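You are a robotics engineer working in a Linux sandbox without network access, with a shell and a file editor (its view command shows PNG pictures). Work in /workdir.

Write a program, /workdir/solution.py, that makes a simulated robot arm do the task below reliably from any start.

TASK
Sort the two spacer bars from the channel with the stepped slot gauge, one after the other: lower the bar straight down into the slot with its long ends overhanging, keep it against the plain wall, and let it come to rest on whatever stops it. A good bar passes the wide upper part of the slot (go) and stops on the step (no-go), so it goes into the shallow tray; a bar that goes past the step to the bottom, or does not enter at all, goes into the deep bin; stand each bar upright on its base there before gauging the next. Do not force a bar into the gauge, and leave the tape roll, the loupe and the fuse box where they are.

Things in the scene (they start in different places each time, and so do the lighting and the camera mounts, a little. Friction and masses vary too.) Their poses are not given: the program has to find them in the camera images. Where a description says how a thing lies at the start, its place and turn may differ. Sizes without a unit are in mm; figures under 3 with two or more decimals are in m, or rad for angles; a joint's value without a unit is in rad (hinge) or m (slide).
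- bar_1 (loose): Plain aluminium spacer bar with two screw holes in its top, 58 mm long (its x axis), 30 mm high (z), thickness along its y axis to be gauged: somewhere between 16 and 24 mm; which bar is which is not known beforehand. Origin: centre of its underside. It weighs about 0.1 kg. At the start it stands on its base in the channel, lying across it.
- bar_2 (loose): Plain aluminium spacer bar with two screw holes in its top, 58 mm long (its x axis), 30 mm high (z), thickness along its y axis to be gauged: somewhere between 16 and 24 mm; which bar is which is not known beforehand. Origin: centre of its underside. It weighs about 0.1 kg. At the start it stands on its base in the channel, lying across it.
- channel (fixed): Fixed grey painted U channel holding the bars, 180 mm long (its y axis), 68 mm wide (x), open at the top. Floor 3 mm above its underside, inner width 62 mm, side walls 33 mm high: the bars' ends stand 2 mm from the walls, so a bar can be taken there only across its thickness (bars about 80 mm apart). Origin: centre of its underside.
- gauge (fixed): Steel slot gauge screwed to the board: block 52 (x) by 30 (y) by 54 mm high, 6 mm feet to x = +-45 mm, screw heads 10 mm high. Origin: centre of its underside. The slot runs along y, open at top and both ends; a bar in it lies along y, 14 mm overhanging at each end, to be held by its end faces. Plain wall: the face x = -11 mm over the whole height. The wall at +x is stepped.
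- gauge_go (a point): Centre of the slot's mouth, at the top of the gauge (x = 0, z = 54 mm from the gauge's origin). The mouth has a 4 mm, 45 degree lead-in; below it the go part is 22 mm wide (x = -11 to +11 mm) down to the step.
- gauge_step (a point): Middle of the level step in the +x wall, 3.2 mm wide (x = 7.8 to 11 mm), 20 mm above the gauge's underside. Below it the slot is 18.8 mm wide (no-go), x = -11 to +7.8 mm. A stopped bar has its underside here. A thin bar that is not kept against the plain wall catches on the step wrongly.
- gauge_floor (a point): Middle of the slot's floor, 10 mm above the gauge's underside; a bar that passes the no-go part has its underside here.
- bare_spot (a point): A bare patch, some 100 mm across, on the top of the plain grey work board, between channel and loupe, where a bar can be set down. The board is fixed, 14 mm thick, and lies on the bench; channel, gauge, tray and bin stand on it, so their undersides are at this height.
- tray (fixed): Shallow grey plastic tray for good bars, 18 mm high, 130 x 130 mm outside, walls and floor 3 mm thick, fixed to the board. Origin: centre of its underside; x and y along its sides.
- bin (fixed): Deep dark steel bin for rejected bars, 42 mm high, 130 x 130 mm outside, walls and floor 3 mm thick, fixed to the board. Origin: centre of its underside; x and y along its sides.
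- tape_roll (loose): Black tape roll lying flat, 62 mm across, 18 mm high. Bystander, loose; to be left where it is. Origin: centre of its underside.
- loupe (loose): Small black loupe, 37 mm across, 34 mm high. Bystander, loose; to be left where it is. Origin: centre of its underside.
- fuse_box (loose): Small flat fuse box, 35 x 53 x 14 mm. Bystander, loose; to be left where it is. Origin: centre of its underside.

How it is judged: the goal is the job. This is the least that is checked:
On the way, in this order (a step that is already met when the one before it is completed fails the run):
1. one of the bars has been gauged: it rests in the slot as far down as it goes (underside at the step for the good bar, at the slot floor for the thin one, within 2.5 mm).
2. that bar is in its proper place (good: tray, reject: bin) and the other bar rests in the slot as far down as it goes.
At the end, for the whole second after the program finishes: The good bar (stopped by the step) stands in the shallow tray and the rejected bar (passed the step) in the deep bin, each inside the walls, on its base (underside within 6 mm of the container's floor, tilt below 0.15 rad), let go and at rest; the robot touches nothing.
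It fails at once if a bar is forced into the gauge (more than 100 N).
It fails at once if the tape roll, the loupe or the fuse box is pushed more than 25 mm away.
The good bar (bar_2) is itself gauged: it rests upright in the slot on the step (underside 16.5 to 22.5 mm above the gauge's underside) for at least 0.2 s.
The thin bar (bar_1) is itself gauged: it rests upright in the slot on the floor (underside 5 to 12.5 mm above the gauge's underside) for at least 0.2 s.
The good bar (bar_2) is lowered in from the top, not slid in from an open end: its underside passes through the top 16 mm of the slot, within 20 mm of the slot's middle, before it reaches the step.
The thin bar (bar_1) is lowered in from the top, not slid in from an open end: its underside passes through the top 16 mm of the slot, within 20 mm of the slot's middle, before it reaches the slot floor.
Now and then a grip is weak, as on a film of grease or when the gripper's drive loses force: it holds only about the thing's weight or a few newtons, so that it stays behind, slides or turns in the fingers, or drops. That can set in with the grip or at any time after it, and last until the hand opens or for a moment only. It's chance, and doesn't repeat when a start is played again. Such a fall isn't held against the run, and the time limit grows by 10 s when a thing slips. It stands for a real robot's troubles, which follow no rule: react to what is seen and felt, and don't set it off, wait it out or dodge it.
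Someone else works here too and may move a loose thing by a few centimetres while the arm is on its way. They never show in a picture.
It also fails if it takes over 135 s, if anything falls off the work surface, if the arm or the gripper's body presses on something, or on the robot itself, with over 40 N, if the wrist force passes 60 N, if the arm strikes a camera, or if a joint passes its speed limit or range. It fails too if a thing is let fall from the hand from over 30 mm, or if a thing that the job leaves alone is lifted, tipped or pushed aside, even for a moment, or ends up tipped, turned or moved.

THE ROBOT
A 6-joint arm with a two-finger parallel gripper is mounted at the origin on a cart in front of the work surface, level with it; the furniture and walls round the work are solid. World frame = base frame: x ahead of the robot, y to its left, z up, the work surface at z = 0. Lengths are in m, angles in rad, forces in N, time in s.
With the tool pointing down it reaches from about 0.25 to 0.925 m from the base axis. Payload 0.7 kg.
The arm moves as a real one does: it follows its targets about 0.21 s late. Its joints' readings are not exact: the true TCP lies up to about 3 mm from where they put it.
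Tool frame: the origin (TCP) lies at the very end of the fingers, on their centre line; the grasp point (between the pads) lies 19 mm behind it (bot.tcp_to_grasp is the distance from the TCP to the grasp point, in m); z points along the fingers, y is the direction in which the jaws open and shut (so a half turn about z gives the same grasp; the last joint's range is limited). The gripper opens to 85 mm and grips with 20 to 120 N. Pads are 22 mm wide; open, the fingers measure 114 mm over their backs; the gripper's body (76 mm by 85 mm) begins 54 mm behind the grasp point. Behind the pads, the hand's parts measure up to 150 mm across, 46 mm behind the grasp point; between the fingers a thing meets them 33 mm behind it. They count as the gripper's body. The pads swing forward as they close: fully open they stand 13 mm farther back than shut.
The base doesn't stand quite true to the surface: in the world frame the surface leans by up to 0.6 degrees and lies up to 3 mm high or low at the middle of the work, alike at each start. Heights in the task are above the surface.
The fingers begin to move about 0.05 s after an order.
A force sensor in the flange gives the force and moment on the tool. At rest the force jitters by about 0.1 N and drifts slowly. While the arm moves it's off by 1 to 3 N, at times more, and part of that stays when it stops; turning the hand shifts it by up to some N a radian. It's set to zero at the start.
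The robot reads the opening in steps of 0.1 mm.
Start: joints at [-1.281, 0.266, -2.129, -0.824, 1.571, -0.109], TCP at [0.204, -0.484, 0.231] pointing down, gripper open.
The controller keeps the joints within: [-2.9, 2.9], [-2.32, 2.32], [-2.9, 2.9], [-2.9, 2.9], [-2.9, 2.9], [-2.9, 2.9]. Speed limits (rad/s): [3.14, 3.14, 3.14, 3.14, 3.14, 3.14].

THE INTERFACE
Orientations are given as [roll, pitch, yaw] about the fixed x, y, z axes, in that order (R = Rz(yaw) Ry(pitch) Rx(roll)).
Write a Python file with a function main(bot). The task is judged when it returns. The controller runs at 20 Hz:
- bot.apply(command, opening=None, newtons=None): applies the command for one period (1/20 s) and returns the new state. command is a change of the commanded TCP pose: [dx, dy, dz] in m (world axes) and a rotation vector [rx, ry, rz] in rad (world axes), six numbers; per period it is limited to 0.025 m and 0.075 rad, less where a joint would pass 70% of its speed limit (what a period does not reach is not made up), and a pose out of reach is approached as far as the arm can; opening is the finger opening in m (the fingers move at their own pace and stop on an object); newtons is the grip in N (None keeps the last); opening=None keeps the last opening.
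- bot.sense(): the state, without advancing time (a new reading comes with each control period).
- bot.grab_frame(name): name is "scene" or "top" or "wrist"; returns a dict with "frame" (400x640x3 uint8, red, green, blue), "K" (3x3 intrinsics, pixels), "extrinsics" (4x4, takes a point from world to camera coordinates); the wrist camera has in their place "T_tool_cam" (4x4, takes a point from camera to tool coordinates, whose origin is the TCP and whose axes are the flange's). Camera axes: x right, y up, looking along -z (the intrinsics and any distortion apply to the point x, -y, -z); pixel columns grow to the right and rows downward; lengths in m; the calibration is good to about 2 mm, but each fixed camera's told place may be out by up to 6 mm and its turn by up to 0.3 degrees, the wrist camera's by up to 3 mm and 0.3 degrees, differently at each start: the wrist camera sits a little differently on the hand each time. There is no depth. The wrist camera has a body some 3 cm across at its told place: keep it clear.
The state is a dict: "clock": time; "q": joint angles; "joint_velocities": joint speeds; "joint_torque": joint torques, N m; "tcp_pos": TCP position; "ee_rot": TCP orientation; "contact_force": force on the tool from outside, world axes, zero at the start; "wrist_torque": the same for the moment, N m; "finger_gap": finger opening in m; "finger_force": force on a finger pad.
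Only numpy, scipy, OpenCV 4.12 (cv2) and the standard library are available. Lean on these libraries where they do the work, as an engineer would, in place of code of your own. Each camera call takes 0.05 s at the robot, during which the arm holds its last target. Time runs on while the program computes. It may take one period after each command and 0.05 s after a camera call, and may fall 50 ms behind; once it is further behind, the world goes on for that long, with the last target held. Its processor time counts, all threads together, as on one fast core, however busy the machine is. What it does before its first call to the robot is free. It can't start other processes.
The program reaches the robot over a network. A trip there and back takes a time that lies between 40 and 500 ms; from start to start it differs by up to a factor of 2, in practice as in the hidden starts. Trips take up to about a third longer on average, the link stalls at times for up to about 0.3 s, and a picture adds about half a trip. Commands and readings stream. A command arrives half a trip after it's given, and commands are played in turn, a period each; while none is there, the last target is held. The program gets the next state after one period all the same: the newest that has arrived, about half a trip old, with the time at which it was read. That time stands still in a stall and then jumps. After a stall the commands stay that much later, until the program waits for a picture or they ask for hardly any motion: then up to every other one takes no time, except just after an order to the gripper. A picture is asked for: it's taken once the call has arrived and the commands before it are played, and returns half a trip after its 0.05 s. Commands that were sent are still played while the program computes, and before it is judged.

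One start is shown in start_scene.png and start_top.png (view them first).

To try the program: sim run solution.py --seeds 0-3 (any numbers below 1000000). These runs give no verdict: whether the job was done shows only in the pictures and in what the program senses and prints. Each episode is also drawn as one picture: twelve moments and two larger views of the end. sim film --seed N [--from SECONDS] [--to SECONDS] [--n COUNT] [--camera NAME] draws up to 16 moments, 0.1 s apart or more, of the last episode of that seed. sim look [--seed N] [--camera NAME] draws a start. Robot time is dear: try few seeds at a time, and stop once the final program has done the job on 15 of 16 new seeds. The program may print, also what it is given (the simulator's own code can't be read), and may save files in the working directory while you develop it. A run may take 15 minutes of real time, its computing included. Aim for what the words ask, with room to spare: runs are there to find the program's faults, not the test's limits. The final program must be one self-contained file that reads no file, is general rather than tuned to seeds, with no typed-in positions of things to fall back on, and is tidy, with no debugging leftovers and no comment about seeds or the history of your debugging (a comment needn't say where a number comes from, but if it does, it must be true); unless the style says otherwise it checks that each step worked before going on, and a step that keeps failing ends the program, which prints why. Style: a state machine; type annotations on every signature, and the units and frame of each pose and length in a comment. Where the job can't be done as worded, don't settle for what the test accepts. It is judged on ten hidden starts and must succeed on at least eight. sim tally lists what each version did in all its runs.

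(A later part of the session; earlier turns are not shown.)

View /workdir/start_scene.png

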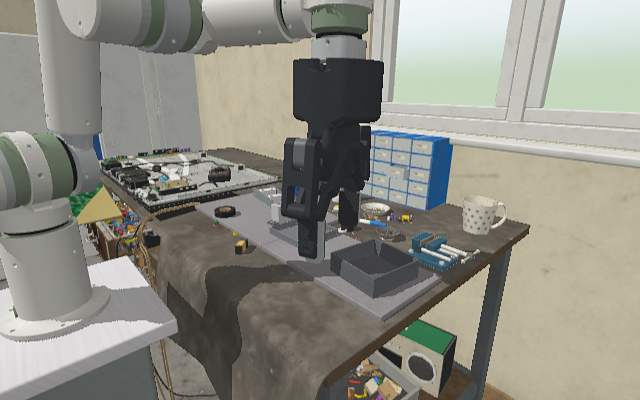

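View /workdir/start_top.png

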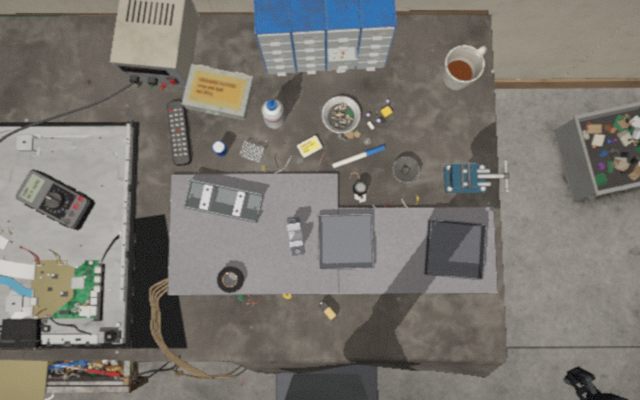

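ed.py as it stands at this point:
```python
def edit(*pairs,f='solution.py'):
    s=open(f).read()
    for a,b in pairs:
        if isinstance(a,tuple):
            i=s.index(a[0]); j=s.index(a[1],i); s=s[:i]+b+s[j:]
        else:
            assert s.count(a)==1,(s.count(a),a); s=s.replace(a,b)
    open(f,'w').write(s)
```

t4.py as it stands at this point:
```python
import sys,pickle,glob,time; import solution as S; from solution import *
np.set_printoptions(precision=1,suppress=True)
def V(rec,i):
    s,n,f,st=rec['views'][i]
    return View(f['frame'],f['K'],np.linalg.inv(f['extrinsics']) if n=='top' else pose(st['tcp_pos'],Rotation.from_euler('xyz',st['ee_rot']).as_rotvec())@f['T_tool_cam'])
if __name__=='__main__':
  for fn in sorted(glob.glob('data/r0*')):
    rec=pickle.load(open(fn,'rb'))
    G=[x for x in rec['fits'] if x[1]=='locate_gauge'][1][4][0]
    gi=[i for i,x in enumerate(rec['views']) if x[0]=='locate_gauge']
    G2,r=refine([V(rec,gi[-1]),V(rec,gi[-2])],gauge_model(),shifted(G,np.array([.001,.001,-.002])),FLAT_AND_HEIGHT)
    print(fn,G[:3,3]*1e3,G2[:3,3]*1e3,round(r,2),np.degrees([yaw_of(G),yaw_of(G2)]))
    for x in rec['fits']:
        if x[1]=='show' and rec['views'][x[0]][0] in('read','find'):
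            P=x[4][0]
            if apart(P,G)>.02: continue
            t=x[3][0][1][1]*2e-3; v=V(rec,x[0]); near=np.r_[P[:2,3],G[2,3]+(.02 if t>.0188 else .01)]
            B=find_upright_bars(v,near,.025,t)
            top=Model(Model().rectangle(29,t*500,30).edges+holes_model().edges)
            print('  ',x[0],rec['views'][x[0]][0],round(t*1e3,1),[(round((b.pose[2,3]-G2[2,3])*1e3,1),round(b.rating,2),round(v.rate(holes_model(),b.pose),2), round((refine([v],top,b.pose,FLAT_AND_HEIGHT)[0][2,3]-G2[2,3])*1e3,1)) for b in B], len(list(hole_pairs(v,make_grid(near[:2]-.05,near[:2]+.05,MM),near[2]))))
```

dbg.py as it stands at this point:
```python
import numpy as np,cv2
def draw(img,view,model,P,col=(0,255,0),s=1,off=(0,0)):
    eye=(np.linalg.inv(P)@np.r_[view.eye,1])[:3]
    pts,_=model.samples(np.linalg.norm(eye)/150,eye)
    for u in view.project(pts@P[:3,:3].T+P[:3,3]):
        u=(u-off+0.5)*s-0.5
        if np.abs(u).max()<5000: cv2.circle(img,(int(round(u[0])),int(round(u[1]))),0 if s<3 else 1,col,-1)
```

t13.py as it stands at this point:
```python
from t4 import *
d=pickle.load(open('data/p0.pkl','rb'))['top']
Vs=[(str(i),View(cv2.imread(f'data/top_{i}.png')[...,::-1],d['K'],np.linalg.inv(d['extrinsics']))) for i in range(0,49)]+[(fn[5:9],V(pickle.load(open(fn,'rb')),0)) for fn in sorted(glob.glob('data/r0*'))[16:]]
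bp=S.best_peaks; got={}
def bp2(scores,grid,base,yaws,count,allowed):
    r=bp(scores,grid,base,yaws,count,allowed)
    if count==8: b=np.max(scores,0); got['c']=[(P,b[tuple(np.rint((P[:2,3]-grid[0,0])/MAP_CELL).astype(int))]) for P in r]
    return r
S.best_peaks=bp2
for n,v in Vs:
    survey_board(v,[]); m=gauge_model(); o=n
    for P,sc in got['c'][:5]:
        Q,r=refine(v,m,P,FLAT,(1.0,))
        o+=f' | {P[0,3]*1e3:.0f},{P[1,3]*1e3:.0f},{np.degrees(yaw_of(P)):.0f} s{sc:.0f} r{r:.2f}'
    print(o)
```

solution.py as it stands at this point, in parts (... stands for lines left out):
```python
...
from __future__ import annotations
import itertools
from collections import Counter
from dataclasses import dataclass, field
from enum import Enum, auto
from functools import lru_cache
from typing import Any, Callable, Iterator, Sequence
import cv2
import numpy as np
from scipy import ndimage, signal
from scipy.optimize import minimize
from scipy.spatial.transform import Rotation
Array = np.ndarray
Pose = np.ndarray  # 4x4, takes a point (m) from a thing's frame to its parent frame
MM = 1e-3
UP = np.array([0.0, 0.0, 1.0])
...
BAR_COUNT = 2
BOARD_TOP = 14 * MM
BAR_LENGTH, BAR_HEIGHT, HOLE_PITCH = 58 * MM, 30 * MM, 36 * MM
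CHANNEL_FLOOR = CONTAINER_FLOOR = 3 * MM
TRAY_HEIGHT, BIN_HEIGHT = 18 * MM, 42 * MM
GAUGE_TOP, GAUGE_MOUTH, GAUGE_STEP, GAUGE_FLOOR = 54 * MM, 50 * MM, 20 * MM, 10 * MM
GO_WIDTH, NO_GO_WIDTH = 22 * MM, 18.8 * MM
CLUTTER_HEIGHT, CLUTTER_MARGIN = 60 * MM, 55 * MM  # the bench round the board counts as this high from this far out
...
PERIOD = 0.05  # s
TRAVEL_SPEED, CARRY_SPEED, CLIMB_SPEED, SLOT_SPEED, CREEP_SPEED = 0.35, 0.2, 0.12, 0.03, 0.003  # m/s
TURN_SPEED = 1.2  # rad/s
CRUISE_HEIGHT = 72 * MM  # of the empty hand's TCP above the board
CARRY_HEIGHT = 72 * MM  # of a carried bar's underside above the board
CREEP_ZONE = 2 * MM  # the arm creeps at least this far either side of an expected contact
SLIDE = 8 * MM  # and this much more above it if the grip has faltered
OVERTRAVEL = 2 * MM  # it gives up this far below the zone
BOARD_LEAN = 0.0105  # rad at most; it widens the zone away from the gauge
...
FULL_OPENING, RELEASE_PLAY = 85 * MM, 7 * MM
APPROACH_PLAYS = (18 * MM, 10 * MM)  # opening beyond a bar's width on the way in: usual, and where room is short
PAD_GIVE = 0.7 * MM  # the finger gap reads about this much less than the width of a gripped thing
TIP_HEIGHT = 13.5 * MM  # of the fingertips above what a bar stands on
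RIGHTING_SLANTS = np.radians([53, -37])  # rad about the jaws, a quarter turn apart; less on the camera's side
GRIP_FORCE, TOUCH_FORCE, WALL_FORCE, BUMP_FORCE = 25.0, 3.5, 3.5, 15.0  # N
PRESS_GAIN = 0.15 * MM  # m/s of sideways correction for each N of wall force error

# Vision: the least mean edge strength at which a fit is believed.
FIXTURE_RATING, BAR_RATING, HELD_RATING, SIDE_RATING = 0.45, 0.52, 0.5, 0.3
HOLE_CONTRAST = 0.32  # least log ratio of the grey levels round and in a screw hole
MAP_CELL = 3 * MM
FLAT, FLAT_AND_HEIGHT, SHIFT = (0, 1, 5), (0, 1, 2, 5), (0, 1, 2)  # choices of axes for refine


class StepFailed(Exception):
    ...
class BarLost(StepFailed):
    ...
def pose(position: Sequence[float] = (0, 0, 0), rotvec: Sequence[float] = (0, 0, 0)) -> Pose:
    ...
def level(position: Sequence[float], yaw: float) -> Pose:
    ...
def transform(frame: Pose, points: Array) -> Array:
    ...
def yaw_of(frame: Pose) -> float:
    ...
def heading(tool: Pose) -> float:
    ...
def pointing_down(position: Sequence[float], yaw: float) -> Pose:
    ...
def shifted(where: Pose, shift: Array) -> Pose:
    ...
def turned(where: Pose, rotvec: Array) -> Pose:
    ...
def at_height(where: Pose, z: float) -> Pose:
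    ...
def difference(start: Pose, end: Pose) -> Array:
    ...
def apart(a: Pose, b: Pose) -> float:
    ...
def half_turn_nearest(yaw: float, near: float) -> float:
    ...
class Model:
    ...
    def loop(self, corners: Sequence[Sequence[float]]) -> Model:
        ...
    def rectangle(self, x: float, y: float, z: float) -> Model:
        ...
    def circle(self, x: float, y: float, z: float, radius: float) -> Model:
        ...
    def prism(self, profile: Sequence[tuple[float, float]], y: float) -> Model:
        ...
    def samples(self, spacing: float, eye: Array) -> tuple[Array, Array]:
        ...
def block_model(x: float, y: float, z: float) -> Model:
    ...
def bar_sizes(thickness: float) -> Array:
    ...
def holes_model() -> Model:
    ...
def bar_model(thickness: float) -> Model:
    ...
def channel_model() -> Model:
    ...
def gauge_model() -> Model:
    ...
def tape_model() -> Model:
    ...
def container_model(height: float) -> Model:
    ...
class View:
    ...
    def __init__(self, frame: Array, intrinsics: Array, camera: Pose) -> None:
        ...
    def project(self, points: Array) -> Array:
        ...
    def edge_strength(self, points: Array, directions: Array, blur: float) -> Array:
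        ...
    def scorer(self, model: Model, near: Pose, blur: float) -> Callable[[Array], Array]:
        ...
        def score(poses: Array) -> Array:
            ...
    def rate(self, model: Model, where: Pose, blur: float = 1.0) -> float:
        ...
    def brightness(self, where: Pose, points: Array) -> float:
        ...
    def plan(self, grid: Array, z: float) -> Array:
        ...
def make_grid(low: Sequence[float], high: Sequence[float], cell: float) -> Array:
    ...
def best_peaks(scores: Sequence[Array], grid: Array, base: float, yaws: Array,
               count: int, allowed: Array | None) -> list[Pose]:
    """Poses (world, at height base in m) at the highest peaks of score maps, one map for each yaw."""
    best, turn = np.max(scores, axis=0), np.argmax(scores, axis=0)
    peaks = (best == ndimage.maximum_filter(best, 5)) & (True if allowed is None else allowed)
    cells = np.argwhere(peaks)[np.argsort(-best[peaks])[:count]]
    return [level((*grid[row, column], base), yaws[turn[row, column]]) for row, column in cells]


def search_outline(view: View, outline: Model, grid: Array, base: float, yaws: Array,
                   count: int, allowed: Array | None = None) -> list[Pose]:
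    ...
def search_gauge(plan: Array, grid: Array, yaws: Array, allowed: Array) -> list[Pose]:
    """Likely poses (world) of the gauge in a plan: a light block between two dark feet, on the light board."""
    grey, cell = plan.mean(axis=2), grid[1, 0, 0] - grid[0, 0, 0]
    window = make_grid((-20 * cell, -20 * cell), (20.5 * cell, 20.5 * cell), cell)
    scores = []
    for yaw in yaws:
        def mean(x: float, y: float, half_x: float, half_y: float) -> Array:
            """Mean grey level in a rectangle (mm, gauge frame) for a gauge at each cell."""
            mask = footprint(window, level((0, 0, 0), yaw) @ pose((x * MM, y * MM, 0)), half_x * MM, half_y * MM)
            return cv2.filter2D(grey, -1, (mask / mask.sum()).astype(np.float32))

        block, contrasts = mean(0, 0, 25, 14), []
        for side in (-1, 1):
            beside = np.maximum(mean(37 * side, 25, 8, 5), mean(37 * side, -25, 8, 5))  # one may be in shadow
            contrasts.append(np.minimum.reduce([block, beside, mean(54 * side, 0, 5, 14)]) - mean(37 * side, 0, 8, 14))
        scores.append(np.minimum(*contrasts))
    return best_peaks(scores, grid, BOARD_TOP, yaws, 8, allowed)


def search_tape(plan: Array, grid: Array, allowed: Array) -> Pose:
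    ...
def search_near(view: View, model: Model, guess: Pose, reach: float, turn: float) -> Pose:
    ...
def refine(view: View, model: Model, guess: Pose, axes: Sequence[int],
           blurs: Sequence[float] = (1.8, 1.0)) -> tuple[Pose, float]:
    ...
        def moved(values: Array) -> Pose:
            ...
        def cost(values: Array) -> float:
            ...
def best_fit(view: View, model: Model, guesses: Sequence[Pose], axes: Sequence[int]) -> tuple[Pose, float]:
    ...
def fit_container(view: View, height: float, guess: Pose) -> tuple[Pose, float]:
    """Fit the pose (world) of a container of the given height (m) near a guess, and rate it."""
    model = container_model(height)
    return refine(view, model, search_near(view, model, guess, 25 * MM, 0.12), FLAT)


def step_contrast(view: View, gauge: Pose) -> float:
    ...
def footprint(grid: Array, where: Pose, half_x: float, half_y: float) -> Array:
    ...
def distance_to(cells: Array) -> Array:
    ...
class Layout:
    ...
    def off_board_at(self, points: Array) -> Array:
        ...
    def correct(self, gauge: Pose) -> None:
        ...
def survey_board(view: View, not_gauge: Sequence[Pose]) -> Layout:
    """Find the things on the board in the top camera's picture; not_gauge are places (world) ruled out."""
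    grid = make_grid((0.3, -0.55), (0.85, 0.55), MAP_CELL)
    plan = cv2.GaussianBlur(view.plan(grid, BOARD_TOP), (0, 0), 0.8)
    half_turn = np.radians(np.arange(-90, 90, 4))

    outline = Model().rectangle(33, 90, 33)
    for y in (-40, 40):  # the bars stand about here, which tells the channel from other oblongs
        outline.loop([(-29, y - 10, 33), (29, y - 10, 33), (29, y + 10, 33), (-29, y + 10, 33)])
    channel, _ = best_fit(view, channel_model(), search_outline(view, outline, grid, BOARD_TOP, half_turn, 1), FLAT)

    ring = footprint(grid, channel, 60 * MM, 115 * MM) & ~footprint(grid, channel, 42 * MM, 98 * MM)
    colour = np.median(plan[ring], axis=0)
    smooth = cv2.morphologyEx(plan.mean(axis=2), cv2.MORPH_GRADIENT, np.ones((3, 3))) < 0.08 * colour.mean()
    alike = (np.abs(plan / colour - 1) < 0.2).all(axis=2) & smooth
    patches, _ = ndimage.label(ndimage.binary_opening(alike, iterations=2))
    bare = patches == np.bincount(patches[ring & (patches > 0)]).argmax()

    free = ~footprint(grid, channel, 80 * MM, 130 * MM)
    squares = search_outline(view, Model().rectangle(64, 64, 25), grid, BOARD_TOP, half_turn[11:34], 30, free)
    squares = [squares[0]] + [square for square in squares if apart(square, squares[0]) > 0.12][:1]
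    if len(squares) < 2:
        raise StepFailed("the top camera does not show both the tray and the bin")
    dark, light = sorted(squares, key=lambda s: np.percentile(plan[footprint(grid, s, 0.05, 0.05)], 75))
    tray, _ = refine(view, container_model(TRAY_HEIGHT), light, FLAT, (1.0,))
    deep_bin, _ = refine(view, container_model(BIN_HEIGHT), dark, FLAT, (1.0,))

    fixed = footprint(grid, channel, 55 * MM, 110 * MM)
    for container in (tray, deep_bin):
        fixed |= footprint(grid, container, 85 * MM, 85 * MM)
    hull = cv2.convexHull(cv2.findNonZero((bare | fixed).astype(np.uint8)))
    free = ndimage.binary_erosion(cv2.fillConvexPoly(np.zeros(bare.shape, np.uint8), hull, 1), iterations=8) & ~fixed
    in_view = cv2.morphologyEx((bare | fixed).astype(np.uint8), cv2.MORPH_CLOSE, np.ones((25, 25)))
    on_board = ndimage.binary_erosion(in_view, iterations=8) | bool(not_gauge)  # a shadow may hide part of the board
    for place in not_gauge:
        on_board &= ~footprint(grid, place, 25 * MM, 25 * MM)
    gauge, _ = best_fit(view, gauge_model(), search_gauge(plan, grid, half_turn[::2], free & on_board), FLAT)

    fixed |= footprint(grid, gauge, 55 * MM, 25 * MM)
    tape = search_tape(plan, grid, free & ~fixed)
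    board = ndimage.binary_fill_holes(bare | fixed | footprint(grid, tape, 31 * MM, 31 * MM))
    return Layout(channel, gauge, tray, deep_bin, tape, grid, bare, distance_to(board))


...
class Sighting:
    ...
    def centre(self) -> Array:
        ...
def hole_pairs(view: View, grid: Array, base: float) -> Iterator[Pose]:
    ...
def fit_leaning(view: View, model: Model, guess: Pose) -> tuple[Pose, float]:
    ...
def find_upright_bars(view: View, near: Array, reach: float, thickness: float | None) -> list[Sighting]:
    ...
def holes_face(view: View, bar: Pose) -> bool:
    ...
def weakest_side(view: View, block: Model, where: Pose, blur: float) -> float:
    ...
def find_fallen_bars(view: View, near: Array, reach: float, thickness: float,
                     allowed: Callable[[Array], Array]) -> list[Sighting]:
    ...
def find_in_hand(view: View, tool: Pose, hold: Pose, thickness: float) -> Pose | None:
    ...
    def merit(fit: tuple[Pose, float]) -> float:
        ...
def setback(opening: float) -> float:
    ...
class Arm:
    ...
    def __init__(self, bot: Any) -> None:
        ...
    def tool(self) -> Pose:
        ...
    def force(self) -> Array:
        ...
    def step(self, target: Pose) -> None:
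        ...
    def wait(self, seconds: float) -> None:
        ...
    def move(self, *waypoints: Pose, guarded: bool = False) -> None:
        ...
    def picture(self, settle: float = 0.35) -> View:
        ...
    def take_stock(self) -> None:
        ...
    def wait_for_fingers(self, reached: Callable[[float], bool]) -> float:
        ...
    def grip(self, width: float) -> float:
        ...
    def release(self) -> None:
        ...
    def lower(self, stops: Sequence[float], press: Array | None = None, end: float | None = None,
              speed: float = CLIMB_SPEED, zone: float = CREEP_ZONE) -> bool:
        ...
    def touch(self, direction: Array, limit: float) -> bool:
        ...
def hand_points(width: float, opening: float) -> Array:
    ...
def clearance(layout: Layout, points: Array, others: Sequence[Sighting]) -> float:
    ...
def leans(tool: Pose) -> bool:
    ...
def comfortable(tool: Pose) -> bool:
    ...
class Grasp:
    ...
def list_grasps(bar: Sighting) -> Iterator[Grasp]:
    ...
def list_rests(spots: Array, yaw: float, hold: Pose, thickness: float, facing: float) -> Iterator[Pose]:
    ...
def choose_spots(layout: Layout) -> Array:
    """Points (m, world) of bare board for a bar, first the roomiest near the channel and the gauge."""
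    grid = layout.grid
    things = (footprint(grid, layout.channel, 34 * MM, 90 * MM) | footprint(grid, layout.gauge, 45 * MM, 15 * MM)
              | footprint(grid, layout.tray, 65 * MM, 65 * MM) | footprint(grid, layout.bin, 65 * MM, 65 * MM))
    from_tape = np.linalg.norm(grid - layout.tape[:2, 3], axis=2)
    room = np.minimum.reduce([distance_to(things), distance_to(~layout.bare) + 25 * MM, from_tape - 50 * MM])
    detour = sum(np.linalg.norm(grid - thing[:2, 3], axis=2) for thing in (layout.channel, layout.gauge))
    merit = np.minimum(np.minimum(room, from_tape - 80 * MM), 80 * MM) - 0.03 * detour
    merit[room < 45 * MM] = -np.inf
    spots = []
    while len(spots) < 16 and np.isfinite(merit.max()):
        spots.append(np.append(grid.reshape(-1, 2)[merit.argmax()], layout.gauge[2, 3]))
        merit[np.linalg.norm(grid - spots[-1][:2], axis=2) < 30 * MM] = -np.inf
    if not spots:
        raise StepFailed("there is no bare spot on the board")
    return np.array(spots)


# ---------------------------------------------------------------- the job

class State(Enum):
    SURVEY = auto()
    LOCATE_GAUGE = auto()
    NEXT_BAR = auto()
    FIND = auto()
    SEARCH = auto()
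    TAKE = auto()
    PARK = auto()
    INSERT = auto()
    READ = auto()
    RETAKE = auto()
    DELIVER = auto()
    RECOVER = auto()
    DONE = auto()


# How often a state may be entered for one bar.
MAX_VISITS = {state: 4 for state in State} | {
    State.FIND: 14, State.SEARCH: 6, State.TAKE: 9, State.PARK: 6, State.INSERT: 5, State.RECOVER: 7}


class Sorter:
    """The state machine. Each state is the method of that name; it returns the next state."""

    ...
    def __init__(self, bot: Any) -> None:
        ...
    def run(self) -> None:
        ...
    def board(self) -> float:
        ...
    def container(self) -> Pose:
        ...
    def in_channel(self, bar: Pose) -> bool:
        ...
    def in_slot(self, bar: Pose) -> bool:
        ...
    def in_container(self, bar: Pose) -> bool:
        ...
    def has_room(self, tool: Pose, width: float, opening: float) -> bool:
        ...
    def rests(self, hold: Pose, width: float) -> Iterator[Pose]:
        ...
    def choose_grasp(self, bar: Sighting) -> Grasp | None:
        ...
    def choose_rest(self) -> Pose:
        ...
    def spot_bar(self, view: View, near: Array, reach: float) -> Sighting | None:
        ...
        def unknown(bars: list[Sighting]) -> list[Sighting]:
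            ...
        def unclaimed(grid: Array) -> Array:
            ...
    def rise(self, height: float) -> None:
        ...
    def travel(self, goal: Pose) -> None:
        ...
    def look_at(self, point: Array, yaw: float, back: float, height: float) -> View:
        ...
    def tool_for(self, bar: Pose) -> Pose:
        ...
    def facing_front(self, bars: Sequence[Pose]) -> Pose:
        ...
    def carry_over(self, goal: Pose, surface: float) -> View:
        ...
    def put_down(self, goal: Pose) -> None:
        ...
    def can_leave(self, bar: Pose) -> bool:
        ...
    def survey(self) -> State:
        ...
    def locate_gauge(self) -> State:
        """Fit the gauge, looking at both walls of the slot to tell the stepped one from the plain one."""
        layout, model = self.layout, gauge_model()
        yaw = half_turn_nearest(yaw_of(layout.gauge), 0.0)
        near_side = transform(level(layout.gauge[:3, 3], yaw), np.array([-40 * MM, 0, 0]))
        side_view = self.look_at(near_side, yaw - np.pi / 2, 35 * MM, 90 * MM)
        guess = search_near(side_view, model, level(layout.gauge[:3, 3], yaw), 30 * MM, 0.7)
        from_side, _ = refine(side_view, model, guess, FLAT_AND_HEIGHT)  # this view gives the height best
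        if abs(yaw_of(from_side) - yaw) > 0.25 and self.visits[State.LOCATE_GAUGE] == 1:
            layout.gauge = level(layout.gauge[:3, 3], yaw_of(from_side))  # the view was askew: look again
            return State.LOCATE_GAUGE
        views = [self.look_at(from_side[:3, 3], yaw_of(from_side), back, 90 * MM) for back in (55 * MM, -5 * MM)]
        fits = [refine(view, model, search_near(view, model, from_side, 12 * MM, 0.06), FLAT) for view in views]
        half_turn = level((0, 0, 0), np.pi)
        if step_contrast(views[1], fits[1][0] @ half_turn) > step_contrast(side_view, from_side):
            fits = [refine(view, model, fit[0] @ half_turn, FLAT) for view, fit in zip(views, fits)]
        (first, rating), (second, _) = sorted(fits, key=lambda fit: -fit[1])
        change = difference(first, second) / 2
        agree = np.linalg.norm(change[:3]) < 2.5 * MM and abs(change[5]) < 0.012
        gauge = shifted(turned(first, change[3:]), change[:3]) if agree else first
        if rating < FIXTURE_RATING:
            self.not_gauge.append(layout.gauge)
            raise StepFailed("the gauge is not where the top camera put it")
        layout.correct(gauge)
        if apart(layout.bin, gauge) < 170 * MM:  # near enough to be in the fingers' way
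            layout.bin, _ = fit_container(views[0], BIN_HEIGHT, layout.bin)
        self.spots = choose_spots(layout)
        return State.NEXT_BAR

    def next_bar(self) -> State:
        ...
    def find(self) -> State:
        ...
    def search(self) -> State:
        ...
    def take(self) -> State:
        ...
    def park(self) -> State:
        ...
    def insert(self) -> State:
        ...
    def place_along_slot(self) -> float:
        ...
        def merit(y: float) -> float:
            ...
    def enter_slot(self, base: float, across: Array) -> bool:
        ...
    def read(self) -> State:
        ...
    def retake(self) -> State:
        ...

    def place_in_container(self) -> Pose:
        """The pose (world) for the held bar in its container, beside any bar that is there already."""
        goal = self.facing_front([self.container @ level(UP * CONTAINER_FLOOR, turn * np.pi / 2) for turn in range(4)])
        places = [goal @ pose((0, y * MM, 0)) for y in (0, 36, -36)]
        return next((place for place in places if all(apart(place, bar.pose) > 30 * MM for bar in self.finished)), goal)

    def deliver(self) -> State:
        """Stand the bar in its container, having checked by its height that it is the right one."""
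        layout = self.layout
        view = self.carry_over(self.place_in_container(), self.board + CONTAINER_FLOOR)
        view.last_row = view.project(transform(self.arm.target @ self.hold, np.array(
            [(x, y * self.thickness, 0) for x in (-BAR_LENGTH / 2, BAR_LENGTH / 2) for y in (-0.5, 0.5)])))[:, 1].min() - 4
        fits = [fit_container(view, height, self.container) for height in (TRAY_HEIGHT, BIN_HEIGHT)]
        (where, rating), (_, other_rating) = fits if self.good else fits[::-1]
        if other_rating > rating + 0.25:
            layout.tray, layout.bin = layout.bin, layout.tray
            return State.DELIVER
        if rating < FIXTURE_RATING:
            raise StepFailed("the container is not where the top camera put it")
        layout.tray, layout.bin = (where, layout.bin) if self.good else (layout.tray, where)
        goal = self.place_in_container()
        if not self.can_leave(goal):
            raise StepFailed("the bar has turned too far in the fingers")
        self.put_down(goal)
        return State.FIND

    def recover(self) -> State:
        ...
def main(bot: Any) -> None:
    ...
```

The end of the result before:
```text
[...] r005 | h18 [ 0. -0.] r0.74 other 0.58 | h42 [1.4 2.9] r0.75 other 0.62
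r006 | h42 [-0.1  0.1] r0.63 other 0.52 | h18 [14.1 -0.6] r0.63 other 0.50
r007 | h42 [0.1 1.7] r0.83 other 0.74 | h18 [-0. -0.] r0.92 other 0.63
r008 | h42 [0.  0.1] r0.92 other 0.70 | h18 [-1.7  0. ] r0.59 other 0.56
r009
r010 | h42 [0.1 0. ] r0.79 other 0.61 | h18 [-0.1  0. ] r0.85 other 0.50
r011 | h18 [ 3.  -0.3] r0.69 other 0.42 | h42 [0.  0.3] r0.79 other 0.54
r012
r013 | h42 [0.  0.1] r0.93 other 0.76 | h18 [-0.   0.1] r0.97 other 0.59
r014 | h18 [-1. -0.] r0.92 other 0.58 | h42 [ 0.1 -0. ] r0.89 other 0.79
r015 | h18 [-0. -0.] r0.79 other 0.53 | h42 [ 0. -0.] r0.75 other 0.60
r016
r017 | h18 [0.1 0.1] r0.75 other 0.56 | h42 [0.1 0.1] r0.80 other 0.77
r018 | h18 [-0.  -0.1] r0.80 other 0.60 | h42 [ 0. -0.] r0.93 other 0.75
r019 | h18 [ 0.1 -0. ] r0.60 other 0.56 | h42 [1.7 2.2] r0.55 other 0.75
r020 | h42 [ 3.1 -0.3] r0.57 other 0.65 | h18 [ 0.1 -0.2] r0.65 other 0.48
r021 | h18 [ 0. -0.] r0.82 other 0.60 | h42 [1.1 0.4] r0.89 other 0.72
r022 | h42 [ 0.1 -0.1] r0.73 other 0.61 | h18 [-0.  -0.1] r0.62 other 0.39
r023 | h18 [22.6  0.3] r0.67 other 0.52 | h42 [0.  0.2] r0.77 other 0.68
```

```bash
cd /workdir; python3 - <<'E'
from ed import edit
edit(
(("    in_view = cv2.morphologyEx","    fixed |= footprint(grid, gauge"),'''    for place in not_gauge:
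        free &= ~footprint(grid, place, 15 * MM, 15 * MM)
    fits = [refine(view, gauge_model(), guess, FLAT, (1.0,)) for guess in search_gauge(plan, grid, half_turn[::2], free)]
    gauge = fits[np.argmax([rating - 0.12 * np.sqrt(rank) for rank, (_, rating) in enumerate(fits)])][0]

'''),
("BOARD_TOP, yaws, 8, allowed","BOARD_TOP, yaws, 10, allowed"),
("ndimage.maximum_filter(best, 5)","ndimage.maximum_filter(best, 7)"),
("0.05, 0.05)], 75))","0.05, 0.05)], 90))"),
('''  # this view gives the height best
        if abs''','''  # this view gives the height best
        if rating < GAUGE_RATING:
            self.not_gauge.append(layout.gauge)
            raise StepFailed("the gauge is not where the top camera put it")
        if abs'''),
("        from_side, _ = refine","        from_side, rating = refine"),
("abs(yaw_of(from_side) - yaw) > 0.25 and self.visits[State.LOCATE_GAUGE] == 1:","abs(half_turn_nearest(yaw_of(from_side), 0.0) - yaw) > 0.25:"),
('''        if rating < FIXTURE_RATING:
            self.not_gauge.append(layout.gauge)
            raise StepFailed("the gauge is not where the top camera put it")
        layout.correct''','''        if rating < GAUGE_RATING:
            raise StepFailed("the gauge is not seen clearly from above")
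        layout.correct'''),
("FIXTURE_RATING, BAR_RATING, HELD_RATING, SIDE_RATING = 0.45,","GAUGE_RATING, CONTAINER_RATING, BAR_RATING, HELD_RATING, SIDE_RATING = 0.6, 0.3,"),
(("    def deliver","        layout.tray, layout.bin = (where"),'''    def deliver(self) -> State:
        """Carry the bar over its container, fit the container from there, and stand the bar in it."""
        layout = self.layout
        view = self.carry_over(self.place_in_container(), self.board + CONTAINER_FLOOR)
        underside = np.array(list(itertools.product((-0.5, 0.5), (-0.5, 0.5), [0]))) * bar_sizes(self.thickness)
        view.last_row = view.project(transform(self.arm.target @ self.hold, underside))[:, 1].min() - 4
        where, rating = fit_container(view, TRAY_HEIGHT if self.good else BIN_HEIGHT, self.container)
        if rating < CONTAINER_RATING:
            raise StepFailed("the container is not where the top camera put it")
'''),
("guess, 25 * MM, 0.12), FLAT)","guess, 20 * MM, 0.12), FLAT)"),
("    State.FIND: 14,","    State.LOCATE_GAUGE: 6, State.FIND: 14,"),
)
E
cat > t13.py <<'E'
from t4 import *
d=pickle.load(open('data/p0.pkl','rb'))['top']
Vs=[(str(i),View(cv2.imread(f'data/top_{i}.png')[...,::-1],d['K'],np.linalg.inv(d['extrinsics']))) for i in range(0,49)]+[(fn[5:9],V(pickle.load(open(fn,'rb')),0)) for fn in sorted(glob.glob('data/r0*'))[16:]]
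O=[]
for n,v in Vs:
    L=survey_board(v,[]); plan=v.plan(L.grid,.014)
    b=[np.percentile(plan[footprint(L.grid,s,.05,.05)],90) for s in (L.tray,L.bin)]
    print(n,round(b[0]/b[1],2),end=' | ')
    from dbg import draw
    c=v.project(L.gauge[:3,3]).astype(int); o=cv2.resize(v.image[c[1]-35:c[1]+35,c[0]-35:c[0]+35,::-1].astype('u1'),None,fx=2.5,fy=2.5); draw(o,v,Model().rectangle(45,15,6),L.gauge,(0,0,255),2.5,c-35); cv2.putText(o,n,(2,14),0,.5,(0,255,255)); O.append(o)
O+= [O[0]*0]*3
cv2.imwrite('m.png',np.vstack([np.hstack(O[i:i+10]) for i in range(0,60,10)]))
E
OMP_NUM_THREADS=1 python3 t13.py; awk 'length>120{print FILENAME":"NR": "length}' solution.py
```

View /workdir/m.png

```text
0 1.26 | 1 1.33 | 2 1.45 | 3 1.57 | 4 1.51 | 5 1.56 | 6 1.59 | 7 1.5 | 8 1.78 | 9 1.7 | 10 1.43 | 11 1.33 | 12 1.35 | 13 1.42 | 14 1.6 | 15 1.51 | 16 1.56 | 17 1.59 | 18 1.56 | 19 1.45 | 20 1.26 | 21 1.34 | 22 1.38 | 23 1.57 | 24 1.63 | 25 1.51 | 26 1.31 | 27 1.52 | 28 1.52 | 29 1.45 | 30 1.61 | 31 1.45 | 32 1.42 | 33 1.22 | 34 1.41 | 35 1.31 | 36 1.35 | 37 1.56 | 38 1.43 | 39 1.39 | 40 1.45 | 41 1.47 | 42 1.36 | 43 1.58 | 44 1.57 | 45 1.36 | 46 1.43 | 47 1.56 | 48 1.41 | r016 1.24 | r017 1.51 | r018 1.42 | r019 1.41 | r020 1.39 | r021 1.3 | r022 1.45 | r023 1.35 | solution.py:489: 121
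solution.py:589: 121
solution.py:900: 124
```

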